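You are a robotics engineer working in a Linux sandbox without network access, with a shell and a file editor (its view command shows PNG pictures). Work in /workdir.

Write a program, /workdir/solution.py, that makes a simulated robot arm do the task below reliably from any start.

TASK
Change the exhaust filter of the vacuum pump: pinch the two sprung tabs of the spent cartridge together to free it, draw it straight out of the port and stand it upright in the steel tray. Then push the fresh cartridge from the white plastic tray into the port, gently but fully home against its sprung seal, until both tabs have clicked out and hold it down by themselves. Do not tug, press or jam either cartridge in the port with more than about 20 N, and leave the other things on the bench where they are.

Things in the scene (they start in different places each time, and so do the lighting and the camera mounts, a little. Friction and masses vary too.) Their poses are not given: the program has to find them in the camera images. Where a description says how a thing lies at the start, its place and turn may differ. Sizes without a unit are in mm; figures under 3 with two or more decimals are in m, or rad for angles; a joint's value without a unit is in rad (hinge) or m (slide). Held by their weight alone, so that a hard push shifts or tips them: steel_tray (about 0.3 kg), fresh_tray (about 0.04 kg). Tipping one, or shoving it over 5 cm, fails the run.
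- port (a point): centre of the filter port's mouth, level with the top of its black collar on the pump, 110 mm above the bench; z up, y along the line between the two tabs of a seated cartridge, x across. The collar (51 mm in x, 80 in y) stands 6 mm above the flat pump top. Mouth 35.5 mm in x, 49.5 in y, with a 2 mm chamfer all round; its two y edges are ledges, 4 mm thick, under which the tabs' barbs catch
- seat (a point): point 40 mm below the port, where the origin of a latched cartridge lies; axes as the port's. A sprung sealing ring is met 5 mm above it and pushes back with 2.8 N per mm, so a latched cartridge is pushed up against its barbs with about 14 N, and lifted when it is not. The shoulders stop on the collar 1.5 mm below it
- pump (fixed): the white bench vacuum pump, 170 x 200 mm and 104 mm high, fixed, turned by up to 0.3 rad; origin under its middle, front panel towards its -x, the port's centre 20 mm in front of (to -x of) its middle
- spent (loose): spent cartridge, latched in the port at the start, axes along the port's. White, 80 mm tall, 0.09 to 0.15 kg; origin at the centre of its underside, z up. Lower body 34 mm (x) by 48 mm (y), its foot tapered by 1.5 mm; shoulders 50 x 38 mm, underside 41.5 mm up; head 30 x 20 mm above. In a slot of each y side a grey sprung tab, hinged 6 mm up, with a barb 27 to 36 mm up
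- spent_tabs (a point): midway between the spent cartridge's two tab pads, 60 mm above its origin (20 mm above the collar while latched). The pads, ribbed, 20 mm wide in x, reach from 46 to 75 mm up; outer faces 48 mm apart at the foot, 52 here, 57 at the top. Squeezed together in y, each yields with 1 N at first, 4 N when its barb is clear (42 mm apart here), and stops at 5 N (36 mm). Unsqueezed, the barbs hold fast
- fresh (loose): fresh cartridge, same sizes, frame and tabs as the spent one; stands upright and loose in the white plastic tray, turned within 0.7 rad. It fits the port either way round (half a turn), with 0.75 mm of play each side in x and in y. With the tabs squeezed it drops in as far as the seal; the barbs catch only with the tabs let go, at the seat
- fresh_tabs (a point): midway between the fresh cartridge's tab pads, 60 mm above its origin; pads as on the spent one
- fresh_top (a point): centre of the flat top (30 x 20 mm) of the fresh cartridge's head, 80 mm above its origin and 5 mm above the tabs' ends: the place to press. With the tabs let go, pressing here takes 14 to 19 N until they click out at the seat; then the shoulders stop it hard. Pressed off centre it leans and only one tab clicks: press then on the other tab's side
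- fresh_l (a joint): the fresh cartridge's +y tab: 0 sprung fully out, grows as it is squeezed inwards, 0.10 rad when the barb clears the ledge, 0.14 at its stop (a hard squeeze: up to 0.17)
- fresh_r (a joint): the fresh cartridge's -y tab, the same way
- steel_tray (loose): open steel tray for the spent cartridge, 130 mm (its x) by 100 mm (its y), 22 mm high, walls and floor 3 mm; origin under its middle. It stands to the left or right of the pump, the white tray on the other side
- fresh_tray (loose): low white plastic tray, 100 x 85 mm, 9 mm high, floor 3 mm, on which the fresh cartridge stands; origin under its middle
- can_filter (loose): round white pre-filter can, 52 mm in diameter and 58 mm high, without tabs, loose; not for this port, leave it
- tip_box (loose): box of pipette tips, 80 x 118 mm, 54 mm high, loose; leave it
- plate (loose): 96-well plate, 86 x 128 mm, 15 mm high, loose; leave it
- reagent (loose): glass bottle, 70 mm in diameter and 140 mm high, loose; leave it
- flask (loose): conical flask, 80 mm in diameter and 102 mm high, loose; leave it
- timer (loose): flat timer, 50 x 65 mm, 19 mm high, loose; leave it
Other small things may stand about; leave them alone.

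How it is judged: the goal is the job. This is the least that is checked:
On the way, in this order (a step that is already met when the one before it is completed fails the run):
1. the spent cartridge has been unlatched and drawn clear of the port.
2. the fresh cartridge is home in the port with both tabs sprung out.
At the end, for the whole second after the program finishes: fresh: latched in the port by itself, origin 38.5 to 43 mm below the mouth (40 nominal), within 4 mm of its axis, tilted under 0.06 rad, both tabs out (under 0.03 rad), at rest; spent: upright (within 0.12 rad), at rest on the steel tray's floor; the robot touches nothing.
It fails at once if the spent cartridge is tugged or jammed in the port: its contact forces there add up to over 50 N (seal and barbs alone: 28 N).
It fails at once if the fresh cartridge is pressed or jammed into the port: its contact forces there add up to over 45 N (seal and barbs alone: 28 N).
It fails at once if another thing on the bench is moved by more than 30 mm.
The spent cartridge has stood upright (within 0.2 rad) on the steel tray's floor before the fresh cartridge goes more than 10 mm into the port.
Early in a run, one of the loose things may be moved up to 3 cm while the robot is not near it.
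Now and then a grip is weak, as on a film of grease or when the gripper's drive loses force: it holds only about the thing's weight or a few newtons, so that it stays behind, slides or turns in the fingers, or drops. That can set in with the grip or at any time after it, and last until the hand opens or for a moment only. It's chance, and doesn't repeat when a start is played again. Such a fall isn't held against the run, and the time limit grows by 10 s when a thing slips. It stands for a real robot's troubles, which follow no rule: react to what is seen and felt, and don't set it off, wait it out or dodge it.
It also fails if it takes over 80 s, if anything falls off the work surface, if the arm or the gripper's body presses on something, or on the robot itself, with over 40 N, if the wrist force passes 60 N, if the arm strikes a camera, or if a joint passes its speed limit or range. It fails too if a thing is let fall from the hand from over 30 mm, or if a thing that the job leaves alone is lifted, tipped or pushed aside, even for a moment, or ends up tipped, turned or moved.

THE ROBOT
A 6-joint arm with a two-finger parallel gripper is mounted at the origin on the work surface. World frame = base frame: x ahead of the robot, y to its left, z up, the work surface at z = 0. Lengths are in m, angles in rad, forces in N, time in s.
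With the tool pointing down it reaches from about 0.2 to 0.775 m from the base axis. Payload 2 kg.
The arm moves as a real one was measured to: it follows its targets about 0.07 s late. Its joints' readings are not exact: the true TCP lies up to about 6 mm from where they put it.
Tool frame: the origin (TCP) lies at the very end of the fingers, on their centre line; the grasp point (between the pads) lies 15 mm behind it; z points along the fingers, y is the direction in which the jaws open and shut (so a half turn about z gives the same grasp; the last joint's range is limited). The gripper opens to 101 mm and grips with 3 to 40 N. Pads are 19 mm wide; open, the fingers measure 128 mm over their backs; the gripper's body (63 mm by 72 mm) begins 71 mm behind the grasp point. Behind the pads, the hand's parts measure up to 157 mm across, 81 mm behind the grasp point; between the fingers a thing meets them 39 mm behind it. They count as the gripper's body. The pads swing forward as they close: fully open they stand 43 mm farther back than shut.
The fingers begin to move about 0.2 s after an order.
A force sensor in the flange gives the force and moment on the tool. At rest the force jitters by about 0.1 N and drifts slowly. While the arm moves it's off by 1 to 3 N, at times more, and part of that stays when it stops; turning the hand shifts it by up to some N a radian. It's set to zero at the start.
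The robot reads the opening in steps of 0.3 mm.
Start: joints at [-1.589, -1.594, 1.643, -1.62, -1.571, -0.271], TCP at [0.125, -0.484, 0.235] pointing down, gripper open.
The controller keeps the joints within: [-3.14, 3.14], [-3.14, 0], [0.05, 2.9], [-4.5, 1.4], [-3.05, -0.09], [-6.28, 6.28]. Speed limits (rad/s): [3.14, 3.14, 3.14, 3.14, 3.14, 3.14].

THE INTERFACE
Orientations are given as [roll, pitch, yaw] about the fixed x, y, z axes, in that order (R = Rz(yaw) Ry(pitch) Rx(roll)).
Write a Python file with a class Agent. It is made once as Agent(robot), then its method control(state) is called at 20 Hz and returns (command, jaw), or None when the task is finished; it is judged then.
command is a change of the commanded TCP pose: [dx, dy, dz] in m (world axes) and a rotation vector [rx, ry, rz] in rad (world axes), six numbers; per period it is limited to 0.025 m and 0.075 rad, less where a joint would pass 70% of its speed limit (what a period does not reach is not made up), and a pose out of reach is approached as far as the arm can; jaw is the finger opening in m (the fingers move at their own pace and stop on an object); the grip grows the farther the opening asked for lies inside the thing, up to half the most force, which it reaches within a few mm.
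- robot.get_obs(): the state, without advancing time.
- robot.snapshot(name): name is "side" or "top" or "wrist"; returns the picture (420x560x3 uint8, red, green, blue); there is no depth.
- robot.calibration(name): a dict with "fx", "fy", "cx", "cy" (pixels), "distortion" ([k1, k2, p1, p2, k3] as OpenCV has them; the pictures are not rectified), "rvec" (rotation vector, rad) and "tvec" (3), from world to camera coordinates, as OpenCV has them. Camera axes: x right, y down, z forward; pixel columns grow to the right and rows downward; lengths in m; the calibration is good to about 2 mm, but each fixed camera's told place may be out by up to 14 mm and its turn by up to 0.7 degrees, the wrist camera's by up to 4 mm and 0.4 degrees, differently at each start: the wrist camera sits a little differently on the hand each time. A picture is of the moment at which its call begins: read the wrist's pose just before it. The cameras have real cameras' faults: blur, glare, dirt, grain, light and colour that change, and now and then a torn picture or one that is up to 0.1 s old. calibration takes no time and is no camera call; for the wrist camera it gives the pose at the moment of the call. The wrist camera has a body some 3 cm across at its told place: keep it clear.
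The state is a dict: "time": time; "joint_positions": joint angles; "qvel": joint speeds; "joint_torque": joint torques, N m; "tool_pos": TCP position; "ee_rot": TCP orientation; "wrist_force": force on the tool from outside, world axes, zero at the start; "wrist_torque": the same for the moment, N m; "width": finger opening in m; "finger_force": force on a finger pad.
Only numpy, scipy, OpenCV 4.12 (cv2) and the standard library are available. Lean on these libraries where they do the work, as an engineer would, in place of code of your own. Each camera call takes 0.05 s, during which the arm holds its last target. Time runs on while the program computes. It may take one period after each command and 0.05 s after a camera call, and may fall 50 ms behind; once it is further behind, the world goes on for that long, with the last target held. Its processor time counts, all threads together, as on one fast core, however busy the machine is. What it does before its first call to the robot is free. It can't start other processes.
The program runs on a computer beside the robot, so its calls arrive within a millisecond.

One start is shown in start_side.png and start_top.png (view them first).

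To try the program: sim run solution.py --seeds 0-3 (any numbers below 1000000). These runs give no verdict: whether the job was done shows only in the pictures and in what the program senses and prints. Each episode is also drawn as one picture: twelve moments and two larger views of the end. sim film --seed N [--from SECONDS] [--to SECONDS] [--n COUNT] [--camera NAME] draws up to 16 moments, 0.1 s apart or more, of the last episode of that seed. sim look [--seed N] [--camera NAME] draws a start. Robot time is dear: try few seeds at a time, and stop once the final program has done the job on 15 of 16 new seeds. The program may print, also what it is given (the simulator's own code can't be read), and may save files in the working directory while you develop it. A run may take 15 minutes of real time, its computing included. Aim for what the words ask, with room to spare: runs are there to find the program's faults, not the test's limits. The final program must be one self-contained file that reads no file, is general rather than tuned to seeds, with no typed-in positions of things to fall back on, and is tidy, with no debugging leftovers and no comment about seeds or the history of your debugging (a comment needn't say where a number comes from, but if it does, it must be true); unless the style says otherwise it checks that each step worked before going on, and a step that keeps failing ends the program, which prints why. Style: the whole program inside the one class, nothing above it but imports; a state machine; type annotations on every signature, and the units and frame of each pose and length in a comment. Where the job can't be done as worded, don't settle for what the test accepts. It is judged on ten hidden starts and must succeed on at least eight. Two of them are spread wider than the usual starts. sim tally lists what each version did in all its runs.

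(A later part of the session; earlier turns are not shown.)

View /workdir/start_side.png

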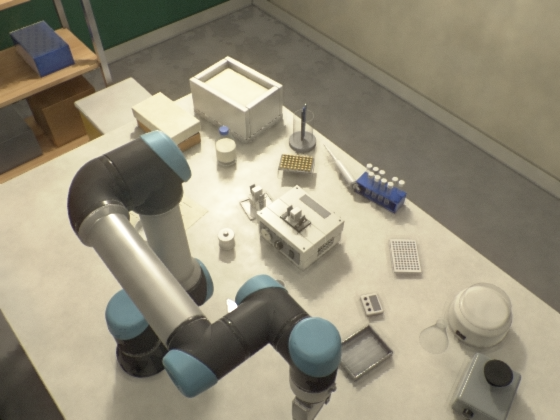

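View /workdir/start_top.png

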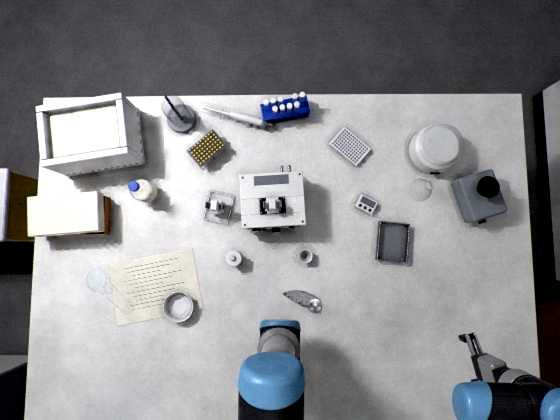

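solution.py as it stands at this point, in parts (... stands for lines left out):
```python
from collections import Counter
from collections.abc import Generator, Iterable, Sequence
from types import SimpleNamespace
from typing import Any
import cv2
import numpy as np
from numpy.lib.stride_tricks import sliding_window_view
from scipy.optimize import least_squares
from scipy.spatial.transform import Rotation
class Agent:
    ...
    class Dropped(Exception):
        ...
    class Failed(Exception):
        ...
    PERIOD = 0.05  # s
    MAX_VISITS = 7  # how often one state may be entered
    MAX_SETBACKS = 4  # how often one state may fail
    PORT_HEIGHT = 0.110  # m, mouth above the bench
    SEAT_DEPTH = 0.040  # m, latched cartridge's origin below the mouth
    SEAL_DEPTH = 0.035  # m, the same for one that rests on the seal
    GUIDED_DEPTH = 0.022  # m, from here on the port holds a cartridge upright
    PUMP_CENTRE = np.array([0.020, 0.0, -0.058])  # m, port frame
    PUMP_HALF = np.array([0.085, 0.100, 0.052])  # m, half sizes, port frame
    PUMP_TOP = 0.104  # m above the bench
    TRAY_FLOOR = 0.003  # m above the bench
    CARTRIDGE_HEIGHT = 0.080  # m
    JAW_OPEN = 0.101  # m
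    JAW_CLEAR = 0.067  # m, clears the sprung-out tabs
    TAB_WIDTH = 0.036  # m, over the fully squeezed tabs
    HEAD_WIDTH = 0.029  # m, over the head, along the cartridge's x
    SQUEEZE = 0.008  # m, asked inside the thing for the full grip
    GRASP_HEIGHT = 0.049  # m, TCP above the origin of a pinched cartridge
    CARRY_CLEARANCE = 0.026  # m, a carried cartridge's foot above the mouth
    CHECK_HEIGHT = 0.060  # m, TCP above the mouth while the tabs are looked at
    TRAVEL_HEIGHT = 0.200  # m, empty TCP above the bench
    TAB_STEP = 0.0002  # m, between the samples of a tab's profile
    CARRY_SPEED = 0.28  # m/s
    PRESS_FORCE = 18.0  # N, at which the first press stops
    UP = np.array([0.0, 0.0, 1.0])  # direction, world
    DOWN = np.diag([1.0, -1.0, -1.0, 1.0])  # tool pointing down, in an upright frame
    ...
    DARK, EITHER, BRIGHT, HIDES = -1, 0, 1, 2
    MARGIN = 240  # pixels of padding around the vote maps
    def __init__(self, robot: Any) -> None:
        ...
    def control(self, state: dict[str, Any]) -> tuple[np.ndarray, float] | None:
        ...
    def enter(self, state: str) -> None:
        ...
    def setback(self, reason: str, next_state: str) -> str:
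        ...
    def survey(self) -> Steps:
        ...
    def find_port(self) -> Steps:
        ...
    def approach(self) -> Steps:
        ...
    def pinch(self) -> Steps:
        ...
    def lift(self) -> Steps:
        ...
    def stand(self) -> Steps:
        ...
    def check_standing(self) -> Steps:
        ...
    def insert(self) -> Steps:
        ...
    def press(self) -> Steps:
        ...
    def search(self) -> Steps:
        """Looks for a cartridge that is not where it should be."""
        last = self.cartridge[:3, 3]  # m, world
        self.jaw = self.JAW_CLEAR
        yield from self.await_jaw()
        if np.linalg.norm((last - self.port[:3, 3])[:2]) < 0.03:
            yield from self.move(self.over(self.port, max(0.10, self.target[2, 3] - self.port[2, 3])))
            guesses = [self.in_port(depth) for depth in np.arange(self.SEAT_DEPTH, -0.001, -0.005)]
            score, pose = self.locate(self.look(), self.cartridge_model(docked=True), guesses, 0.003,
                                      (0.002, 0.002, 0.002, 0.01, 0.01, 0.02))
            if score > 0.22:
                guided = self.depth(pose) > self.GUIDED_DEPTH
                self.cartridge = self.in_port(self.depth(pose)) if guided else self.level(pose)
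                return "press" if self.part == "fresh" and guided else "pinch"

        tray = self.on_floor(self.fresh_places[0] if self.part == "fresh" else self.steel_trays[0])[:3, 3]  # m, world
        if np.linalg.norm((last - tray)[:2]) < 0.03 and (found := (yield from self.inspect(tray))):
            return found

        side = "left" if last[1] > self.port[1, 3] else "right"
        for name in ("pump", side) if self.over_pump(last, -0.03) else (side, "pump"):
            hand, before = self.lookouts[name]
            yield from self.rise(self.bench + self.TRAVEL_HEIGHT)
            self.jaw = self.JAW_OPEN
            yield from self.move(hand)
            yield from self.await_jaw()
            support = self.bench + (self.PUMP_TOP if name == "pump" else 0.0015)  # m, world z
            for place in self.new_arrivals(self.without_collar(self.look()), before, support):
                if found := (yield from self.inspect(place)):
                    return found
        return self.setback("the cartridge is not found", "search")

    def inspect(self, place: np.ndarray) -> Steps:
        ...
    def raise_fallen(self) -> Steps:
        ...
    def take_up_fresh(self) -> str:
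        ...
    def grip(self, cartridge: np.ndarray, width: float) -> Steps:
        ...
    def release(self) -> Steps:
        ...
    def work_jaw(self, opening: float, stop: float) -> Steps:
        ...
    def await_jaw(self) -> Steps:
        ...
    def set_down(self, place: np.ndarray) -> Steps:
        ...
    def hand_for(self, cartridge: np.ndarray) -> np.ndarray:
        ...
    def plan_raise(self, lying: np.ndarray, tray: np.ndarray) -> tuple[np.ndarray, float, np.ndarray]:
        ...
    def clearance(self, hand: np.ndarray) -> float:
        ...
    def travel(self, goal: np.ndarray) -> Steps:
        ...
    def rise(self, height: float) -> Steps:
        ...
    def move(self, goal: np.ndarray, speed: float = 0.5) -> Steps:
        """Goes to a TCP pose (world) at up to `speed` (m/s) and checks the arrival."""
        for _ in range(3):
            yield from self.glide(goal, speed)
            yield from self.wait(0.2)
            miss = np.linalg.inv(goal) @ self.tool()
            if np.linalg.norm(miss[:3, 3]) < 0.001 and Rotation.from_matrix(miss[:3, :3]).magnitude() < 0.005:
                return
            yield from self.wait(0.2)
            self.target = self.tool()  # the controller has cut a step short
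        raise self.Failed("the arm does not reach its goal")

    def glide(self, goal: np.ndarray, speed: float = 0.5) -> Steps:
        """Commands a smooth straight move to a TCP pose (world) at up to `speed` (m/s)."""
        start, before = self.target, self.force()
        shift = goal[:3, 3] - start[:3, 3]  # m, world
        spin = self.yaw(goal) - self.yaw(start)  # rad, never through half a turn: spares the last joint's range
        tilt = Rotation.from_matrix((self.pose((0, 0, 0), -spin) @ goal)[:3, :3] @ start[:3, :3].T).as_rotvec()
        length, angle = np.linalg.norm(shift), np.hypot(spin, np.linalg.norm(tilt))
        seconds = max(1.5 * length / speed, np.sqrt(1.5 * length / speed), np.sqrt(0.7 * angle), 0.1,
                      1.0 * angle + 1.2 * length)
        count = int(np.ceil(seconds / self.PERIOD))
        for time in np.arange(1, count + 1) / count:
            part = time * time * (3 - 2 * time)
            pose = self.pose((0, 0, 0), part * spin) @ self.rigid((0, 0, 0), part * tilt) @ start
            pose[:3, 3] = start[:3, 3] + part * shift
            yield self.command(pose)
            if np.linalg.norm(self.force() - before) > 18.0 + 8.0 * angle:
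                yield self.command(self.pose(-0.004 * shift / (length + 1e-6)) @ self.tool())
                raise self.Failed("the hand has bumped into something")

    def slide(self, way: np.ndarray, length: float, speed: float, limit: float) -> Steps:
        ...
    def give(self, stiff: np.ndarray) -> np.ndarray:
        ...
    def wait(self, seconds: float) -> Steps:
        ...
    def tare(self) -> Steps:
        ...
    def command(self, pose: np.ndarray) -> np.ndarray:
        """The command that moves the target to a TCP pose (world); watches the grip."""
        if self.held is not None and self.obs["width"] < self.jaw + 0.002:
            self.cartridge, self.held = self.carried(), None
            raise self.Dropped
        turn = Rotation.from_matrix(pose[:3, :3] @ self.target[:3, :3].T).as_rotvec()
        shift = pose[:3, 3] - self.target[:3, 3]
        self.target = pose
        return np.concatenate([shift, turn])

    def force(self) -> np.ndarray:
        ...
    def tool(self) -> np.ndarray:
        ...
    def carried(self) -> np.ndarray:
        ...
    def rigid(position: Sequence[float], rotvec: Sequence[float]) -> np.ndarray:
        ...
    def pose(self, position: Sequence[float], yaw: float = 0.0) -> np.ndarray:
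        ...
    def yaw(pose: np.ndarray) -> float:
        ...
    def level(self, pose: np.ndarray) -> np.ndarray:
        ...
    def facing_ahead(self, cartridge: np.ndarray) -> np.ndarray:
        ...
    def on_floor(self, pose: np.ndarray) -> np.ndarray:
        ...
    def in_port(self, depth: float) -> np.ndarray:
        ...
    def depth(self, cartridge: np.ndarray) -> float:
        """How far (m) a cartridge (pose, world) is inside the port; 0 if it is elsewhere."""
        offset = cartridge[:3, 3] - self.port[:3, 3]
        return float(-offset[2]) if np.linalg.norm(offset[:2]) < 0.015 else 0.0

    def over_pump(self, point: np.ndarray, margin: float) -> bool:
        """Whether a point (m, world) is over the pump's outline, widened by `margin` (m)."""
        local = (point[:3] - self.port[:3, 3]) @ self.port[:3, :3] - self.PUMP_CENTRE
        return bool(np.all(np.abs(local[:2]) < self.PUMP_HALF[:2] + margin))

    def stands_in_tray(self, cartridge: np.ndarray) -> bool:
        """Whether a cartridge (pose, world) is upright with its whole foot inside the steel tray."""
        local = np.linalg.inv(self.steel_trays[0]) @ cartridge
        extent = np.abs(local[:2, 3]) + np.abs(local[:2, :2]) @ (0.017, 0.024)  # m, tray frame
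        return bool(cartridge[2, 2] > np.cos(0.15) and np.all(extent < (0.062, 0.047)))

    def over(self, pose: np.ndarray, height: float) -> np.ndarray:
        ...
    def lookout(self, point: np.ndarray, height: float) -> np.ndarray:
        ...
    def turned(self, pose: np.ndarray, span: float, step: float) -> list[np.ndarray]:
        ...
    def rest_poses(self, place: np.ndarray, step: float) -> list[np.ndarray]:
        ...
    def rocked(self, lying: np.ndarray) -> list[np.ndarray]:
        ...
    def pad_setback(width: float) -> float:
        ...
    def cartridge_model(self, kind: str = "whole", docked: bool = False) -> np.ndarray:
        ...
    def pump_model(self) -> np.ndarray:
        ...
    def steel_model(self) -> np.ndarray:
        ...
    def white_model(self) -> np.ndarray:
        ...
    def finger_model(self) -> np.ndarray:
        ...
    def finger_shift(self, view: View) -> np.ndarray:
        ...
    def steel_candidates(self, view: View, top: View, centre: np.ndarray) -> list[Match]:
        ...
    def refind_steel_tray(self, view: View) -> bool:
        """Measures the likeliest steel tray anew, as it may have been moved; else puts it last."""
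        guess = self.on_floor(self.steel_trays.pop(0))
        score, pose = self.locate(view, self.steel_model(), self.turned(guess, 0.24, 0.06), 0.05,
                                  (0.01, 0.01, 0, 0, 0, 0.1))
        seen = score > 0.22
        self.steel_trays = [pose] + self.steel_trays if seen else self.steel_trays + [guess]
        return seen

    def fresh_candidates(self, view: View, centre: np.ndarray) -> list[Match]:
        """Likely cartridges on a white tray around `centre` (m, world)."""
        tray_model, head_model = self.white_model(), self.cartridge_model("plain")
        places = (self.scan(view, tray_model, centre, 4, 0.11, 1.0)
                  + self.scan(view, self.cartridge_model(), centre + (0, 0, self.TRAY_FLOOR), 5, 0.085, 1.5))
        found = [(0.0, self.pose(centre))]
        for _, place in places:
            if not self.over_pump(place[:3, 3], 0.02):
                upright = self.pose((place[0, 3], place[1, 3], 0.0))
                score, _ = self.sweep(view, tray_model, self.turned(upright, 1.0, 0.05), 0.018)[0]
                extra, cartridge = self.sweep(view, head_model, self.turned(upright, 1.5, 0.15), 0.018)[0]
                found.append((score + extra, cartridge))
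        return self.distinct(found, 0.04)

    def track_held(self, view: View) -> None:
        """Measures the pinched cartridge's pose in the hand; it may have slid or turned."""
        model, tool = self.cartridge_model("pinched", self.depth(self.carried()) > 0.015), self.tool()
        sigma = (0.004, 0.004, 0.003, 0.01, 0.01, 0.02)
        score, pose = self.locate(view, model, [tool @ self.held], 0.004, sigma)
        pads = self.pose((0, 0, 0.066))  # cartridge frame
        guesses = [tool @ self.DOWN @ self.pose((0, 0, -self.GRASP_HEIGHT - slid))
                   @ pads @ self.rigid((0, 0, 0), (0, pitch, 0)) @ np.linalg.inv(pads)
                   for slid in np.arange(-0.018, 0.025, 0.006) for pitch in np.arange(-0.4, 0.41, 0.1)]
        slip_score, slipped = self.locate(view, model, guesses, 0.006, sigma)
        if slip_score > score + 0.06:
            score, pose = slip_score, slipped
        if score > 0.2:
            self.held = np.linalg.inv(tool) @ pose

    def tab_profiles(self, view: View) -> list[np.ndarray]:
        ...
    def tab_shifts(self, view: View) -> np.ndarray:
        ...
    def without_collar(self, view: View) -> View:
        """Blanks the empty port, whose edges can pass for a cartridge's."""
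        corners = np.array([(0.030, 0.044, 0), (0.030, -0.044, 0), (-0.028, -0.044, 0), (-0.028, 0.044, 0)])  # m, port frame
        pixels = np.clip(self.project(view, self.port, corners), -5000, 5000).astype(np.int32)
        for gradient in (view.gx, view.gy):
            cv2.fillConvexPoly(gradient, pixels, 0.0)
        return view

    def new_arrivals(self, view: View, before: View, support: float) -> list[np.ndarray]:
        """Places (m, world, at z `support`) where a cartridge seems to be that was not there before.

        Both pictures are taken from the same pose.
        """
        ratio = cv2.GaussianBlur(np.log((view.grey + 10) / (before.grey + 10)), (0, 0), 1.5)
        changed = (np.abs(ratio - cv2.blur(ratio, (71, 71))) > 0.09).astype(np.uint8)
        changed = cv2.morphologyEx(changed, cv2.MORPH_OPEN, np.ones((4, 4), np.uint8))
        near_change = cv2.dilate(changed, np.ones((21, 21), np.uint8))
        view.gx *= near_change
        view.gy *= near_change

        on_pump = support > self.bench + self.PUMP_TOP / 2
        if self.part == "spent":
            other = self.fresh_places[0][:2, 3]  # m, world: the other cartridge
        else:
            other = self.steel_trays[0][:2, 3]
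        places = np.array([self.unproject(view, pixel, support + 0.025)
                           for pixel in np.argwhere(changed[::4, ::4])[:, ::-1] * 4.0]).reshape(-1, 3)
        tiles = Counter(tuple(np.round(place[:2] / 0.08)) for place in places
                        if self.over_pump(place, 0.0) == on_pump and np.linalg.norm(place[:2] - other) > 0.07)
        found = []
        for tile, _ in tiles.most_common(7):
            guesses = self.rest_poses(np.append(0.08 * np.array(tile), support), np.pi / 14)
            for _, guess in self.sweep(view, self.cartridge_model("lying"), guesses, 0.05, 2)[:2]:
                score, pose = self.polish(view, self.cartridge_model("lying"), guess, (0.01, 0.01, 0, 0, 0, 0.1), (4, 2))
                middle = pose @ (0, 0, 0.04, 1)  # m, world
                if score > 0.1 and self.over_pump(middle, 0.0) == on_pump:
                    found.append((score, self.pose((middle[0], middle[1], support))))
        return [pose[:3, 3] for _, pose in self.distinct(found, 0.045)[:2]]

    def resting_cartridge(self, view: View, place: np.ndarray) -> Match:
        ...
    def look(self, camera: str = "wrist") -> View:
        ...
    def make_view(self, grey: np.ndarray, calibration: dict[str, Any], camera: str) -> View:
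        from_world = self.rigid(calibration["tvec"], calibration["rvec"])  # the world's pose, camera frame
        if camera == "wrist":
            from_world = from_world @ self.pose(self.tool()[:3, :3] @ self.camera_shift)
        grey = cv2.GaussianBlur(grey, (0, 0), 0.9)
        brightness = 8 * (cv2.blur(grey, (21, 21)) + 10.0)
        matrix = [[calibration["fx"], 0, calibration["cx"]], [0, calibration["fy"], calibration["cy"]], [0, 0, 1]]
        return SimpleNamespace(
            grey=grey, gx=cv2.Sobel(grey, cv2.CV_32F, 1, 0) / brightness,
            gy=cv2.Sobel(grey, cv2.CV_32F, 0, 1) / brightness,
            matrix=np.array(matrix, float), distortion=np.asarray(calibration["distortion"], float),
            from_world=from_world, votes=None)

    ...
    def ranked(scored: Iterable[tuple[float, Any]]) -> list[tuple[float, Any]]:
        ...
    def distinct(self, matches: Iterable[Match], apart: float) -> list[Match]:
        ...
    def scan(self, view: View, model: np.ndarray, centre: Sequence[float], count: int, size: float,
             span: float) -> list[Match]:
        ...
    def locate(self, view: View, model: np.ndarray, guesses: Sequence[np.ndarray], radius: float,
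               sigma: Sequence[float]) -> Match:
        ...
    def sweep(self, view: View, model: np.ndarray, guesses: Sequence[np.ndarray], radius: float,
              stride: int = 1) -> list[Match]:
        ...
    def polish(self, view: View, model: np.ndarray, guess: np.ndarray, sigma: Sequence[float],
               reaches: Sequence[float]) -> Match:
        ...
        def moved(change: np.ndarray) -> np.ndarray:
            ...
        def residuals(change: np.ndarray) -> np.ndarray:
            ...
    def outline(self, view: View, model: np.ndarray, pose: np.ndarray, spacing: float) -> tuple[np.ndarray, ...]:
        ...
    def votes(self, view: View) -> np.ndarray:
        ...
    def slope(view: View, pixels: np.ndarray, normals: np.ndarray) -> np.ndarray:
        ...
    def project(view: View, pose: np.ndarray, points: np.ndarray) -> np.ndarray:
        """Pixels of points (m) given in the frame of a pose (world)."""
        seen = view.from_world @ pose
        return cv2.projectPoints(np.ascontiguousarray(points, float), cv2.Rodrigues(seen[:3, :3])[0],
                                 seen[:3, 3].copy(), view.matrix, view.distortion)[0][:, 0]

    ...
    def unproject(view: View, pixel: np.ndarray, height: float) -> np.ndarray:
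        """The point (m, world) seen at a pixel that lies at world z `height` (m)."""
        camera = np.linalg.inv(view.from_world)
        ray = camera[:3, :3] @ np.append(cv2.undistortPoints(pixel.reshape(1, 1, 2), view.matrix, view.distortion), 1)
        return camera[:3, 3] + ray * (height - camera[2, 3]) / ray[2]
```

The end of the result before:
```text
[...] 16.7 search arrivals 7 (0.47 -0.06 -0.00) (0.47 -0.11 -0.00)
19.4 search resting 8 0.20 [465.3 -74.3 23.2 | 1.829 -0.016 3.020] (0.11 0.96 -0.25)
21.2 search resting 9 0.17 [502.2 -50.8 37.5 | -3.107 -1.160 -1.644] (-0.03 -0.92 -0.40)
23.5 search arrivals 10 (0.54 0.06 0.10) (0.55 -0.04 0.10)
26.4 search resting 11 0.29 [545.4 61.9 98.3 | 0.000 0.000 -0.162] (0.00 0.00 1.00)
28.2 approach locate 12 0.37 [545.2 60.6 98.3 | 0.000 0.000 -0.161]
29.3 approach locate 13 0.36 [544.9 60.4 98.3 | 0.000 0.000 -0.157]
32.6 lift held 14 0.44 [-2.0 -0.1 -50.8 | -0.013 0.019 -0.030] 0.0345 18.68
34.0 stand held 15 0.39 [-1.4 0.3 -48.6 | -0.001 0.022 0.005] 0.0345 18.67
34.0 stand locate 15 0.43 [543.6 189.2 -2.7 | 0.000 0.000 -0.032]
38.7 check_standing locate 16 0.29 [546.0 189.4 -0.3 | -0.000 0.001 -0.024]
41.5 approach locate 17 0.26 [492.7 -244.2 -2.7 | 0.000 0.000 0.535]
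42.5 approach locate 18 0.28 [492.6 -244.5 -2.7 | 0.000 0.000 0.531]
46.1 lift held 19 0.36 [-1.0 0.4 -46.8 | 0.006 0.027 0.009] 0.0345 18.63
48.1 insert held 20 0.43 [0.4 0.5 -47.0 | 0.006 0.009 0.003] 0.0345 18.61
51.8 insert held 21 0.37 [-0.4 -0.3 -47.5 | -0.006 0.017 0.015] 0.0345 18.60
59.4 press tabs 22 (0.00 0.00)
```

```bash
cd /workdir; python3 - <<'E'
exec(open('dev/ed.py').read())
rep("self.over_pump(last, -0.03)","self.over_pump(last, 0.0)")
between("        on_pump = support >","        found = []\n        for tile",'''        on_pump = support > self.bench + self.PUMP_TOP / 2
        other = (self.fresh_places if self.part == "spent" else self.steel_trays)[0][:2, 3]  # m, world
        tiles: Counter[tuple[float, ...]] = Counter()
        for pixel in np.argwhere(changed[::4, ::4])[:, ::-1] * 4.0:
            place = self.unproject(view, pixel, support + 0.025)[:2]  # m, world
            if (self.over_pump(self.unproject(view, pixel, self.bench + self.PUMP_TOP + 0.02), 0.0) == on_pump
                    and np.linalg.norm(place - other) > 0.07):  # not the other cartridge
                tiles[tuple(np.round(place / 0.08))] += 1
''')
save()
E
sed -n 1,480p solution.py; awk 'length>120{print FILENAME": "FNR}' solution.py
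```

```text
from collections import Counter
from collections.abc import Generator, Iterable, Sequence
from types import SimpleNamespace
from typing import Any

import cv2
import numpy as np
from numpy.lib.stride_tricks import sliding_window_view
from scipy.optimize import least_squares
from scipy.spatial.transform import Rotation


class Agent:
    """Changes the vacuum pump's exhaust filter.

    A state machine: each state is a generator that yields one command per control
    period and returns the name of the next state.

        survey -> find_port -> pinch -> lift -> stand -> check_standing     (spent)
               -> approach -> pinch -> lift -> insert -> press -> done      (fresh)
        a lost cartridge:  search -> approach | press | raise_fallen -> stand

    Units and frames: m, rad, N and s, except box models (mm) and pictures (pixels).
    A pose is a 4x4 matrix, in the world (base) frame as the joint readings give it,
    unless its comment names another frame. The port, cartridge, tray and tool frames
    are those of the task description.
    """

    Steps = Generator[np.ndarray, None, Any]  # yields commands, returns a result
    Match = tuple[float, np.ndarray]  # edge score (-1 to 1), pose (world)
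    View = SimpleNamespace  # a picture's gradients and its camera's calibration

    class Dropped(Exception):
        """The fingers have closed on nothing while carrying a cartridge."""

    class Failed(Exception):
        """The job cannot go on."""

    PERIOD = 0.05  # s
    MAX_VISITS = 7  # how often one state may be entered
    MAX_SETBACKS = 4  # how often one state may fail

    PORT_HEIGHT = 0.110  # m, mouth above the bench
    SEAT_DEPTH = 0.040  # m, latched cartridge's origin below the mouth
    SEAL_DEPTH = 0.035  # m, the same for one that rests on the seal
    GUIDED_DEPTH = 0.022  # m, from here on the port holds a cartridge upright
    PUMP_CENTRE = np.array([0.020, 0.0, -0.058])  # m, port frame
    PUMP_HALF = np.array([0.085, 0.100, 0.052])  # m, half sizes, port frame
    PUMP_TOP = 0.104  # m above the bench
    TRAY_FLOOR = 0.003  # m above the bench
    CARTRIDGE_HEIGHT = 0.080  # m

    JAW_OPEN = 0.101  # m
    JAW_CLEAR = 0.067  # m, clears the sprung-out tabs
    TAB_WIDTH = 0.036  # m, over the fully squeezed tabs
    HEAD_WIDTH = 0.029  # m, over the head, along the cartridge's x
    SQUEEZE = 0.008  # m, asked inside the thing for the full grip
    GRASP_HEIGHT = 0.049  # m, TCP above the origin of a pinched cartridge
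    CARRY_CLEARANCE = 0.026  # m, a carried cartridge's foot above the mouth
    CHECK_HEIGHT = 0.060  # m, TCP above the mouth while the tabs are looked at
    TRAVEL_HEIGHT = 0.200  # m, empty TCP above the bench
    TAB_STEP = 0.0002  # m, between the samples of a tab's profile
    CARRY_SPEED = 0.28  # m/s
    PRESS_FORCE = 18.0  # N, at which the first press stops
    UP = np.array([0.0, 0.0, 1.0])  # direction, world
    DOWN = np.diag([1.0, -1.0, -1.0, 1.0])  # tool pointing down, in an upright frame

    # How a box of a model compares with what lies around it in the picture.
    DARK, EITHER, BRIGHT, HIDES = -1, 0, 1, 2
    MARGIN = 240  # pixels of padding around the vote maps

    def __init__(self, robot: Any) -> None:
        cv2.setNumThreads(1)
        self.robot = robot
        self.obs: dict[str, Any] = {}
        self.state = "survey"
        self.steps = self.survey()
        self.visits: Counter[str] = Counter()
        self.setbacks: Counter[str] = Counter()
        self.part = "spent"  # the cartridge being worked on
        self.jaw = self.JAW_OPEN  # m, commanded opening
        self.force_zero = np.zeros(3)  # N, world
        self.camera_shift = np.zeros(3)  # m, tool frame: wrist camera's told minus true place
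        self.bench = 0.0  # m, world z of the bench
        self.latched_tabs: list[np.ndarray] = []  # how the tabs of a latched cartridge look
        self.press_offset = 0.0  # m, along the port's y
        self.target: np.ndarray | None = None  # commanded TCP pose, world
        self.held: np.ndarray | None = None  # gripped cartridge's pose, tool frame
        self.port = np.eye(4)  # pose, world
        self.cartridge = np.eye(4)  # where the cartridge was last known to be, world
        self.steel_trays: list[np.ndarray] = []  # likely poses, best first, world
        self.fresh_places: list[np.ndarray] = []  # the same for the fresh cartridge on its tray
        self.lookouts: dict[str, tuple[np.ndarray, Agent.View]] = {}  # TCP pose (world), picture from there

    def control(self, state: dict[str, Any]) -> tuple[np.ndarray, float] | None:
        self.obs = state
        if self.target is None:
            self.target = self.tool()
        try:
            while self.state != "done":
                try:
                    return next(self.steps), self.jaw
                except StopIteration as end:
                    self.enter(end.value)
                except self.Dropped:
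                    self.enter(self.setback("the cartridge slipped out of the fingers", "search"))
        except self.Failed as reason:
            print(f"Gave up in state '{self.state}' ({self.part} cartridge): {reason}.")
            return None
        print("Filter changed: the fresh cartridge is latched, the spent one stands in the steel tray.")
        return None

    def enter(self, state: str) -> None:
        self.visits[state] += 1
        if self.visits[state] > self.MAX_VISITS:
            raise self.Failed(f"'{state}' has been tried too often")
        self.state = state
        if state != "done":
            self.steps = getattr(self, state)()

    def setback(self, reason: str, next_state: str) -> str:
        """Counts a failed step; gives the state that retries it, or ends the job."""
        self.setbacks[self.state] += 1
        if self.setbacks[self.state] >= self.MAX_SETBACKS:
            raise self.Failed(reason)
        print(f"{self.obs['time']:.1f} s, {self.state} ({self.part}): {reason}; going on with '{next_state}'.")
        return next_state

    # ------------------------------------------------------------------ states

    def survey(self) -> Steps:
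        """Finds the pump from above, then the two trays with the wrist camera."""
        reach = 0.49  # m, world x of the middle of the arm's working range
        self.jaw = self.JAW_OPEN
        self.camera_shift = np.zeros(3)
        overview = top = self.look("top")
        if self.visits["survey"]:  # what the top camera showed has led nowhere
            yield from self.move(self.lookout(np.array([reach + 0.08, 0.0]), 0.42))
            overview = self.look()
        score, self.port = self.scan(overview, self.pump_model(), (reach, 0, self.PORT_HEIGHT), 4, 0.14, 0.7)[0]
        if score < 0.25:
            return self.setback("the pump is not seen", "survey")

        shifts = [self.finger_shift(self.look())]
        sides = []
        for name, side in (("right", -1), ("left", 1)):
            centre = np.array([reach, self.port[1, 3] + side * 0.29, 0.0])  # m, world
            yield from self.move(self.lookout(centre, 0.39))
            view = self.look()
            self.lookouts[name] = self.target, view
            shifts.append(self.finger_shift(view))
            sides.append((self.steel_candidates(view, top, centre), view, centre))
        self.camera_shift = np.median(shifts, axis=0)

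        ways = []  # the trays stand on opposite sides
        best_steel = max(steel[0][0] for steel, _, _ in sides)
        for (steel, _, _), (_, view, centre) in (sides, sides[::-1]):
            if steel[0][0] > best_steel - 0.25:
                fresh = self.fresh_candidates(view, centre)
                ways.append((steel[0][0] + fresh[0][0], (steel, fresh)))
        steel, fresh = self.ranked(ways)[0][1]
        self.steel_trays = [pose for _, pose in steel[:3]]
        self.fresh_places = [pose for _, pose in fresh[:4]]
        return "find_port"

    def find_port(self) -> Steps:
        """Measures the port from close by, and the look of a latched cartridge's tabs."""
        for height, radius, turn in ((0.14, 0.05, 0.12), (self.CHECK_HEIGHT, 0.004, 0.0)):  # m, m, rad
            yield from self.move(self.over(self.port, height))
            yield from self.await_jaw()
            view = self.look()
            if self.jaw == self.JAW_OPEN:
                self.lookouts["pump"] = self.target, view
            guesses = [pose for error in (-0.006, 0.0, 0.006)  # m, of the arm's height
                       for pose in self.turned(self.in_port(error), turn, 0.02)]
            score, pose = self.locate(view, self.pump_model(), guesses, radius, (0.01, 0.01, 0.005, 0.01, 0.01, 0.1))
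            if score < 0.35:
                return self.setback("the port is not seen", "survey")
            self.port = self.level(pose)
            self.jaw = self.JAW_CLEAR
        self.bench = self.port[2, 3] - self.PORT_HEIGHT
        self.cartridge = self.in_port(self.SEAT_DEPTH)
        self.latched_tabs = self.tab_profiles(view)
        return "pinch"

    def approach(self) -> Steps:
        """Hovers over an upright cartridge and measures it."""
        self.jaw = self.JAW_CLEAR
        model, sigma = self.cartridge_model(), (0.01, 0.01, 0, 0, 0, 0.1)
        self.cartridge = self.facing_ahead(self.cartridge)
        yield from self.travel(self.over(self.cartridge, 0.15))
        for radius, turn in ((0.045, np.pi / 2), (0.012, 0.3), (0.012, 0.3)):  # m, rad
            score, pose = self.locate(self.look(), model, self.turned(self.cartridge, turn, 0.075), radius, sigma)
            if score < 0.19:
                if self.part == "fresh" and len(self.fresh_places) > 1:
                    self.fresh_places.pop(0)
                    return self.setback("no cartridge stands here", self.take_up_fresh())
                return self.setback("no cartridge stands here", "search")
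            change = np.linalg.inv(self.cartridge) @ pose
            self.cartridge = self.facing_ahead(pose)
            if radius < 0.02 and np.linalg.norm(change[:2, 3]) < 0.003 and abs(self.yaw(change)) < 0.06:
                break
            yield from self.move(self.over(self.cartridge, 0.10))
        if self.part == "fresh" and np.linalg.norm((self.cartridge - self.fresh_places[0])[:2, 3]) < 0.06:
            self.fresh_places = [self.cartridge]
        return "pinch"

    def pinch(self) -> Steps:
        """Squeezes the tabs of the upright cartridge under the hand."""
        docked = self.depth(self.cartridge) > 0
        grasped = self.cartridge
        if self.depth(grasped) > self.SEAL_DEPTH:  # the seal lifts it when the barbs let go
            grasped = self.in_port(self.SEAL_DEPTH)
        swing = self.pad_setback(self.JAW_CLEAR) - self.pad_setback(self.TAB_WIDTH)  # m, along the tool's z
        yield from self.move(self.over(grasped, self.GRASP_HEIGHT - swing), 0.15)
        if (yield from self.grip(grasped, self.TAB_WIDTH)):
            return "lift"
        yield from self.release()
        return self.setback("the tabs are not squeezed firmly", "search" if docked else "approach")

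    def lift(self) -> Steps:
        """Takes the pinched cartridge straight up, to above the pump."""
        depth = self.depth(self.carried())
        if depth > 0 and not (yield from self.slide(self.UP, depth + 0.003, 0.035, 10.0)):
            yield from self.release()
            return self.setback("the cartridge sticks in the port", "search")
        rise = max(self.port[2, 3] + self.CARRY_CLEARANCE - (self.target @ self.held)[2, 3], 0.015)  # m
        yield from self.move(self.pose((0, 0, rise)) @ self.target, self.CARRY_SPEED)
        self.track_held(self.look())
        sag = self.port[2, 3] + self.CARRY_CLEARANCE - self.carried()[2, 3]  # m, slid in the fingers
        if sag > 0.006:
            yield from self.move(self.pose((0, 0, sag)) @ self.target, self.CARRY_SPEED)
        return "stand" if self.part == "spent" else "insert"

    def stand(self) -> Steps:
        """Carries the spent cartridge over the steel tray and stands it in the middle."""
        tray = self.on_floor(self.steel_trays[0])
        yield from self.move(self.over(tray, self.target[2, 3] - tray[2, 3]), self.CARRY_SPEED)
        view = self.look()
        self.track_held(view)
        if not self.refind_steel_tray(view):
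            return self.setback("the steel tray is not seen", "stand")
        yield from self.set_down(self.on_floor(self.steel_trays[0]))
        return "check_standing"

    def check_standing(self) -> Steps:
        """Checks that the spent cartridge stands upright inside the steel tray."""
        yield from self.move(self.over(self.cartridge, 0.11))
        score, pose = self.locate(self.look(), self.cartridge_model(), self.turned(self.cartridge, 0.3, 0.1),
                                  0.02, (0.01, 0.01, 0.002, 0.02, 0.02, 0.1))
        if score < 0.18 or not self.stands_in_tray(pose):
            return self.setback("it is not seen standing in the steel tray", "search")
        return self.take_up_fresh()

    def insert(self) -> Steps:
        """Lowers the pinched fresh cartridge into the port, as far as the seal."""
        yield from self.move(self.over(self.port, self.target[2, 3] - self.port[2, 3]), self.CARRY_SPEED)
        self.track_held(self.look())
        yield from self.move(self.hand_for(self.in_port(-0.004)), 0.1)
        yield from self.tare()
        if (yield from self.slide(-self.UP, 0.022, 0.018, 8.0)):
            yield from self.slide(-self.UP, 0.022, 0.022, 6.0)
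        yield from self.wait(0.15)
        self.track_held(self.look())
        depth = self.depth(self.carried())
        if depth < self.GUIDED_DEPTH:
            return self.setback(f"it stopped {1000 * depth:.0f} mm into the port", "lift")
        yield from self.release()
        self.cartridge = self.in_port(min(depth, self.SEAL_DEPTH))
        return "press"

    def press(self) -> Steps:
        """Presses on the head with shut fingers, then checks that the barbs hold."""
        top = self.cartridge @ self.pose((0, self.press_offset, self.CARTRIDGE_HEIGHT))
        yield from self.move(self.over(top, 0.015), 0.25)
        self.jaw = 0.0
        yield from self.await_jaw()
        yield from self.move(self.over(top, 0.007))
        yield from self.tare()

        limit = self.PRESS_FORCE + min(self.setbacks["press"], 2) * 0.75  # N
        lowest = self.port[2, 3] + self.CARTRIDGE_HEIGHT - self.SEAT_DEPTH - 0.007  # m, world z
        while self.force()[2] < limit and self.target[2, 3] > lowest:
            step = np.clip((limit + 1.5 - self.force()[2]) * 4e-5, 6e-5, 5e-4)  # m
            yield self.command(self.pose(self.give(self.UP) - step * self.UP) @ self.target)
        yield from self.wait(0.25)
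        pressed, bottom = self.force()[2], self.tool()[2, 3]  # N, m (world z)
        while self.force()[2] > 4.0 and self.tool()[2, 3] < bottom + 0.008:
            yield self.command(self.pose(self.give(self.UP) + 3e-4 * self.UP) @ self.target)
        rebound = self.tool()[2, 3] - bottom  # m, 1.5 mm when the barbs stop it

        yield from self.move(self.over(self.port, self.CHECK_HEIGHT), 0.15)
        if pressed < 10.0:
            return self.setback("nothing was there to press", "search")
        self.jaw = self.JAW_CLEAR  # the hand then casts the shadow it cast on the spent cartridge
        yield from self.await_jaw()
        left, right = self.tab_shifts(self.look())  # m
        if rebound < 0.0032 and left + right < 0.003:
            return "done"
        self.press_offset = 0.006 * np.sign(left - right) * (abs(left - right) > 0.003)
        self.cartridge = self.in_port(self.SEAL_DEPTH)
        return self.setback("the tabs have not both clicked out", "press")

    def search(self) -> Steps:
        """Looks for a cartridge that is not where it should be."""
        last = self.cartridge[:3, 3]  # m, world
        self.jaw = self.JAW_CLEAR
        yield from self.await_jaw()
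        if np.linalg.norm((last - self.port[:3, 3])[:2]) < 0.03:
            yield from self.move(self.over(self.port, max(0.10, self.target[2, 3] - self.port[2, 3])))
            guesses = [self.in_port(depth) for depth in np.arange(self.SEAT_DEPTH, -0.001, -0.005)]
            score, pose = self.locate(self.look(), self.cartridge_model(docked=True), guesses, 0.003,
                                      (0.002, 0.002, 0.002, 0.01, 0.01, 0.02))
            if score > 0.22:
                guided = self.depth(pose) > self.GUIDED_DEPTH
                self.cartridge = self.in_port(self.depth(pose)) if guided else self.level(pose)
                return "press" if self.part == "fresh" and guided else "pinch"

        tray = self.on_floor(self.fresh_places[0] if self.part == "fresh" else self.steel_trays[0])[:3, 3]  # m, world
        if np.linalg.norm((last - tray)[:2]) < 0.03 and (found := (yield from self.inspect(tray))):
            return found

        side = "left" if last[1] > self.port[1, 3] else "right"
        for name in ("pump", side) if self.over_pump(last, 0.0) else (side, "pump"):
            hand, before = self.lookouts[name]
            yield from self.rise(self.bench + self.TRAVEL_HEIGHT)
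            self.jaw = self.JAW_OPEN
            yield from self.move(hand)
            yield from self.await_jaw()
            support = self.bench + (self.PUMP_TOP if name == "pump" else 0.0015)  # m, world z
            for place in self.new_arrivals(self.without_collar(self.look()), before, support):
                if found := (yield from self.inspect(place)):
                    return found
        return self.setback("the cartridge is not found", "search")

    def inspect(self, place: np.ndarray) -> Steps:
        """Looks closely at a place (m, world); if the cartridge is there, gives the state that deals with it."""
        self.jaw = self.JAW_CLEAR
        yield from self.rise(place[2] + 0.13)
        yield from self.move(self.lookout(place, place[2] + 0.15))
        score, pose = self.resting_cartridge(self.without_collar(self.look()), place)
        if score < 0.23:
            return None
        self.cartridge = pose
        if pose[2, 2] < 0.8:
            return "raise_fallen"
        return self.take_up_fresh() if self.part == "spent" and self.stands_in_tray(pose) else "approach"

    def raise_fallen(self) -> Steps:
        """Grips a lying cartridge with a slanted hand and stands it on its tray."""
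        lying, tray = self.cartridge, self.fresh_places[0]
        if self.part == "spent":
            yield from self.travel(self.over(self.steel_trays[0], self.TRAVEL_HEIGHT))
            if not self.refind_steel_tray(self.look()):
                return self.setback("the steel tray is not seen", "raise_fallen")
            tray = self.steel_trays[0]
        tray = self.on_floor(tray)
        hand, width, place = self.plan_raise(lying, tray)

        self.jaw = self.JAW_CLEAR if width == self.TAB_WIDTH else width + 0.018
        outside = hand @ self.pose((0, 0, -0.03))  # TCP pose, world
        yield from self.travel(outside)
        yield from self.tare()
        for opening in (self.jaw, width + 0.012):  # m; narrower fingers may pass what lies beside it
            if opening < self.jaw:
                yield from self.work_jaw(opening, 0.0)
            swing = self.pad_setback(opening) - self.pad_setback(width)  # m, along the tool's z
            left = (hand - self.target)[:3, 3] @ hand[:3, 2] + swing  # m
            if (yield from self.slide(hand[:3, 2], left, 0.025, 7.0)):
                break
        if not (yield from self.grip(lying, width)):
            yield from self.release()
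            yield from self.move(outside)
            return self.setback("the lying cartridge is not gripped", "search")

        height = self.port[2, 3] + 0.06  # m, world z of the cartridge's origin on the way
        yield from self.glide(self.pose((0, 0, max(height - lying[2, 3], 0.05))) @ self.target, self.CARRY_SPEED)
        yield from self.move(self.hand_for(self.pose((0, 0, height - place[2, 3])) @ place), self.CARRY_SPEED)
        yield from self.set_down(place)
        yield from self.glide(self.target @ self.pose((0, 0, -0.07)))
        self.cartridge = self.facing_ahead(self.cartridge)
        yield from self.glide(self.over(self.cartridge, 0.15))
        return "check_standing" if self.part == "spent" else "approach"

    def take_up_fresh(self) -> str:
        self.part = "fresh"
        self.cartridge = self.on_floor(self.fresh_places[0])
        return "approach"

    # ------------------------------------------------------------ manipulation

    def grip(self, cartridge: np.ndarray, width: float) -> Steps:
        """Closes on a cartridge (pose, world) that is `width` (m) wide; tells if it holds."""
        yield from self.tare()
        yield from self.work_jaw(width - self.SQUEEZE, width)
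        if abs(self.obs["width"] - width) > 0.004 or self.obs["finger_force"] < 8.0:
            return False
        self.held = np.linalg.inv(self.tool()) @ cartridge
        return True

    def release(self) -> Steps:
        if self.held is not None:
            self.cartridge, self.held = self.carried(), None
        self.jaw = self.obs["width"] - 0.002
        yield from self.work_jaw(self.JAW_CLEAR, self.obs["width"])

    def work_jaw(self, opening: float, stop: float) -> Steps:
        """Moves the fingers slowly to `opening` (m); a thing stops them at `stop` (m).

        The hand moves along its z against the pads' swing, and gives way to any force.
        """
        count = int(abs(opening - self.jaw) / 0.0022) + 2
        orders = np.linspace(self.jaw, opening, count)  # m
        swing = self.pad_setback(self.obs["width"])
        for tick in range(count + 6):
            self.jaw = float(orders[min(tick, count - 1)])
            coming = max(orders[np.clip(tick - 2, 0, count - 1)], stop)  # the fingers lag the arm
            advance, swing = self.pad_setback(coming) - swing, self.pad_setback(coming)
            yield self.command(self.pose(self.give(np.zeros(3))) @ self.target @ self.pose((0, 0, advance)))

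    def await_jaw(self) -> Steps:
        for _ in range(30):
            if abs(self.obs["width"] - self.jaw) < 0.002:
                break
            yield self.command(self.target)

    def set_down(self, place: np.ndarray) -> Steps:
        """Stands the carried cartridge at `place` (pose, world), feeling for the floor."""
        yield from self.move(self.hand_for(self.pose((0, 0, 0.026)) @ place), self.CARRY_SPEED)
        yield from self.tare()
        if (yield from self.slide(-self.UP, 0.018, 0.035, 4.0)):
            yield from self.slide(-self.UP, 0.020, 0.012, 2.5)
        yield from self.release()
        self.cartridge = place

    def hand_for(self, cartridge: np.ndarray) -> np.ndarray:
        """TCP pose (world) that puts the carried cartridge at an upright pose (world).

        A turn in the fingers that is within the camera's error is not corrected.
        """
        hand = cartridge @ np.linalg.inv(self.held)
        if Rotation.from_matrix((self.DOWN @ self.held)[:3, :3]).magnitude() < 0.07:
            hand = self.over(cartridge, 0.0)
            hand[:3, 3] -= hand[:3, :3] @ self.held[:3, 3]
        return hand

    def plan_raise(self, lying: np.ndarray, tray: np.ndarray) -> tuple[np.ndarray, float, np.ndarray]:
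        """Chooses how to grip a lying cartridge and how to stand it on a tray (poses, world).

        Returns the TCP pose (world), the gripped width (m) and the standing pose (world).
        """
        on_tab = abs(lying[2, 1]) > abs(lying[2, 0])  # then the head is gripped instead of the tabs
        jaws = lying[:3, 0 if on_tab else 1]
        grasp_point = lying[:3, :3] @ (0, 0, 0.066) + lying[:3, 3]  # m, world
        upward = np.cross(jaws, lying[:3, 2])
        upward *= np.sign(upward[2])
        width = self.HEAD_WIDTH if on_tab else self.TAB_WIDTH
        plans = []
        for slant in np.arange(0.5, 1.55, 0.125):  # rad, between the hand's axis and the cartridge's
            for way in (1, -1):
                axis = -np.cos(slant) * lying[:3, 2] - np.sin(slant) * upward
                hand = np.eye(4)
                hand[:3, :3] = np.column_stack([np.cross(way * jaws, axis), way * jaws, axis])
                hand[:3, 3] = grasp_point + (0.009 + self.pad_setback(width)) * axis
                for place in self.turned(tray, np.pi, np.pi / 4)[1:]:
                    standing = place @ np.linalg.inv(lying) @ hand
                    room = np.minimum([self.clearance(hand), self.clearance(standing)], 0.015)  # m
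                    turning = abs(self.yaw(hand)) + abs(self.yaw(standing) - self.yaw(hand)) + abs(self.yaw(standing))
                    leaning = np.sum(np.arccos([-hand[2, 2], -standing[2, 2]]) ** 2)  # upright passes more things
                    if room.min() > -0.005:
                        plans.append((room.sum() - 0.002 * turning - 0.015 * leaning, (hand, width, place)))
        if not plans:
            raise self.Failed("the fallen cartridge lies where the hand cannot get at it")
        return self.ranked(plans)[0][1]

    def clearance(self, hand: np.ndarray) -> float:
        """Room (m) that a TCP pose (world) leaves to the bench, the pump and the arm's own shoulder and reach."""
        wrist = hand[:3, 3] - 0.333 * hand[:3, 2]  # m, world: where the last two axes meet
        heading = np.arctan2(wrist[1], wrist[0]) - np.arcsin(min(0.133 / np.linalg.norm(wrist[:2]), 1.0))  # rad
        outward = np.array([np.cos(heading), np.sin(heading), 0.0])  # the arm's plane, world
solution.py: 803
solution.py: 833
```

```bash
cd /workdir; python3 - <<'E'
exec(open('dev/ed.py').read())
rep("a lost cartridge:  search -> approach | press | raise_fallen -> stand","after a slip:  search -> pinch | press | approach | raise_fallen")
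rep('''            yield from self.move(self.over(self.port, max(0.10, self.target[2, 3] - self.port[2, 3])))
''','''            yield from self.rise(self.port[2, 3] + 0.10)
            yield from self.move(self.over(self.port, 0.10))  # m above the mouth
''')
rep("seen = score > 0.22","seen = score > 0.27")
rep('''        corners = np.array([(0.030, 0.044, 0), (0.030, -0.044, 0), (-0.028, -0.044, 0), (-0.028, 0.044, 0)])  # m, port frame
''','''        corners = np.array([(1, 1, 0), (1, -1, 0), (-1, -1, 0), (-1, 1, 0)]) * (0.029, 0.044, 0)  # m, port frame
''')
rep('''            for _, guess in self.sweep(view, self.cartridge_model("lying"), guesses, 0.05, 2)[:2]:
                score, pose = self.polish(view, self.cartridge_model("lying"), guess,''','''            for _, guess in self.sweep(view, model, guesses, 0.05, 2)[:2]:
                score, pose = self.polish(view, model, guess,''')
rep("        found = []\n        for tile",'        model, found = self.cartridge_model("lying"), []\n        for tile')
rep("(0.01, 0.01, 0, 0, 0, 0.1)","self.UPRIGHT")
rep("    MARGIN = 240","    UPRIGHT = (0.01, 0.01, 0, 0, 0, 0.1)  # m and rad, world: fit only a thing's x, y and yaw\n    MARGIN = 240")
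rep("        model, sigma = self.cartridge_model(), self.UPRIGHT\n","")
rep("score, pose = self.locate(self.look(), model, self.turned(self.cartridge, turn, 0.075), radius, sigma)","guesses = self.turned(self.cartridge, turn, 0.075)\n            score, pose = self.locate(self.look(), self.cartridge_model(), guesses, radius, self.UPRIGHT)")
rep('''self.turned(guess, 0.24, 0.06), 0.05,
                                  self.UPRIGHT)''','self.turned(guess, 0.24, 0.06), 0.05, self.UPRIGHT)')
for a,c in [
("yield from self.move(self.lookout(centre, 0.39))","m, world z"),
("yield from self.move(self.lookout(np.array([reach + 0.08, 0.0]), 0.42))","m, world"),
("yield from self.travel(self.over(self.cartridge, 0.15))","m above its origin"),
("yield from self.move(self.over(self.cartridge, 0.10))","m above its origin"),
("yield from self.move(self.over(self.cartridge, 0.11))","m above its origin"),
("yield from self.glide(self.over(self.cartridge, 0.15))","m above its origin"),
("change = np.linalg.inv(self.cartridge) @ pose","pose, cartridge frame"),
("        grasped = self.cartridge","pose, world"),
("depth = self.depth(self.carried())","m below the mouth"),
("tray = self.on_floor(self.steel_trays[0])","pose, world"),
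("yield from self.move(self.hand_for(self.in_port(-0.004)), 0.1)","m above the mouth, m/s"),
("if (yield from self.slide(-self.UP, 0.022, 0.018, 8.0)):","m, m/s, N: through the mouth"),
("yield from self.slide(-self.UP, 0.022, 0.022, 6.0)","m, m/s, N: on to the seal"),
("top = self.cartridge @ self.pose((0, self.press_offset, self.CARTRIDGE_HEIGHT))","pose, world"),
("yield from self.move(self.over(top, 0.015), 0.25)","m above the head, m/s"),
("yield from self.move(self.over(top, 0.007))","m above the head"),
("self.press_offset = 0.006 * np.sign(left - right) * (abs(left - right) > 0.003)","m, to the tab still in"),
("yield from self.rise(self.port[2, 3] + 0.10)","m, world z"),
("yield from self.rise(place[2] + 0.13)","m, world z"),
("yield from self.move(self.lookout(place, place[2] + 0.15))","m, world z"),
("lying, tray = self.cartridge, self.fresh_places[0]","poses, world"),
("yield from self.glide(self.target @ self.pose((0, 0, -0.07)))","m, tool frame"),
("self.jaw = self.obs[\"width\"] - 0.002","m, takes up the squeeze"),
("swing = self.pad_setback(self.obs[\"width\"])","m, along the tool's z"),
("if (yield from self.slide(-self.UP, 0.018, 0.035, 4.0)):","m, m/s, N"),
("yield from self.slide(-self.UP, 0.020, 0.012, 2.5)","m, m/s, N"),
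("yield from self.move(self.hand_for(self.pose((0, 0, 0.026)) @ place), self.CARRY_SPEED)","m above it"),
("standing = place @ np.linalg.inv(lying) @ hand","TCP pose, world"),
("                hand = np.eye(4)","TCP pose, world"),
("width = self.HEAD_WIDTH if on_tab else self.TAB_WIDTH","m"),
("miss = np.linalg.inv(goal) @ self.tool()","pose, the goal's frame"),
("start, before = self.target, self.force()","TCP pose (world), N"),
("length, angle = np.linalg.norm(shift), np.hypot(spin, np.linalg.norm(tilt))","m, rad"),
("shift = pose[:3, 3] - self.target[:3, 3]","m, world"),
("offset = cartridge[:3, 3] - self.port[:3, 3]","m, world"),
("local = (point[:3] - self.port[:3, 3]) @ self.port[:3, :3] - self.PUMP_CENTRE","m, pump frame"),
("local = np.linalg.inv(self.steel_trays[0]) @ cartridge","pose, tray frame"),
("sigma = (0.004, 0.004, 0.003, 0.01, 0.01, 0.02)","m and rad, world"),
("guess = self.on_floor(self.steel_trays.pop(0))","pose, world"),
("upright = self.pose((place[0, 3], place[1, 3], 0.0))","pose, world"),
("        seen = view.from_world @ pose","pose, camera frame"),
("camera = np.linalg.inv(view.from_world)","pose, world"),
("shifts = [self.finger_shift(self.look())]","m, tool frame"),
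]: rep(a+"\n",a+"  # "+c+"\n")
rep("pads = self.pose((0, 0, 0.066))  # cartridge frame","pads = self.pose((0, 0, 0.066))  # m, cartridge frame: it turns about this point")
rep('''    def release(self) -> Steps:
''','''    def release(self) -> Steps:
        """Lets go without lifting or pushing what is held."""
''')
save()
E
awk 'length>120{print FILENAME": "FNR}' solution.py; python3 -m pyflakes solution.py 2>&1 | head; python3 - <<'E'
import ast
t=ast.parse(open('/workdir/solution.py').read())
for n in ast.walk(t):
    if isinstance(n,ast.Lambda): print('lambda')
    if isinstance(n,ast.FunctionDef) and (n.returns is None or any(a.annotation is None and a.arg!='self' for a in n.args.args)): print(n.name)
E
sim run solution.py --seeds 100-107
```

```text
seed 100: ran (43.36 s, 4.21 s of it while the program computed)
  peaks (forces smoothed over 0.04 s; joint_speed as a share of its limit): {'wrist_N': 18.28, 'joint_speed': 0.44}
  printed:
    Filter changed: the fresh cartridge is latched, the spent one stands in the steel tray.
seed 101: ran (44.4 s, 4.4 s of it while the program computed)
  peaks (forces smoothed over 0.04 s; joint_speed as a share of its limit): {'wrist_N': 18.24, 'joint_speed': 0.44}
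  printed:
    Filter changed: the fresh cartridge is latched, the spent one stands in the steel tray.
seed 102: ran (45.11 s, 6.01 s of it while the program computed)
  peaks (forces smoothed over 0.04 s; joint_speed as a share of its limit): {'wrist_N': 18.74, 'joint_speed': 0.53}
  printed:
    Filter changed: the fresh cartridge is latched, the spent one stands in the steel tray.
seed 103: ran (43.43 s, 4.18 s of it while the program computed)
  peaks (forces smoothed over 0.04 s; joint_speed as a share of its limit): {'wrist_N': 19.48, 'joint_speed': 0.44}
  printed:
    Filter changed: the fresh cartridge is latched, the spent one stands in the steel tray.
seed 104: ran (44.34 s, 3.99 s of it while the program computed)
  peaks (forces smoothed over 0.04 s; joint_speed as a share of its limit): {'wrist_N': 18.86, 'joint_speed': 0.45}
  printed:
    Filter changed: the fresh cartridge is latched, the spent one stands in the steel tray.
seed 105: ran (43.46 s, 3.86 s of it while the program computed)
  peaks (forces smoothed over 0.04 s; joint_speed as a share of its limit): {'wrist_N': 18.58, 'joint_speed': 0.45}
  printed:
    Filter changed: the fresh cartridge is latched, the spent one stands in the steel tray.
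seed 106: ran (43.02 s, 3.97 s of it while the program computed)
  peaks (forces smoothed over 0.04 s; joint_speed as a share of its limit): {'wrist_N': 18.76, 'joint_speed': 0.44}
  printed:
    Filter changed: the fresh cartridge is latched, the spent one stands in the steel tray.
seed 107: ran (45.28 s, 4.03 s of it while the program computed)
  peaks (forces smoothed over 0.04 s; joint_speed as a share of its limit): {'wrist_N': 18.94, 'joint_speed': 0.44}
  printed:
    Filter changed: the fresh cartridge is latched, the spent one stands in the steel tray.
seed 100 drawn, picture: /workdir/pics/film_29_100.png
seed 101 drawn, picture: /workdir/pics/film_29_101.png
seed 102 drawn, picture: /workdir/pics/film_29_102.png
seed 103 drawn, picture: /workdir/pics/film_29_103.png
seed 104 drawn, picture: /workdir/pics/film_29_104.png
seed 105 drawn, picture: /workdir/pics/film_29_105.png
seed 106 drawn, picture: /workdir/pics/film_29_106.png
seed 107 drawn, picture: /workdir/pics/film_29_107.png
8 run
```

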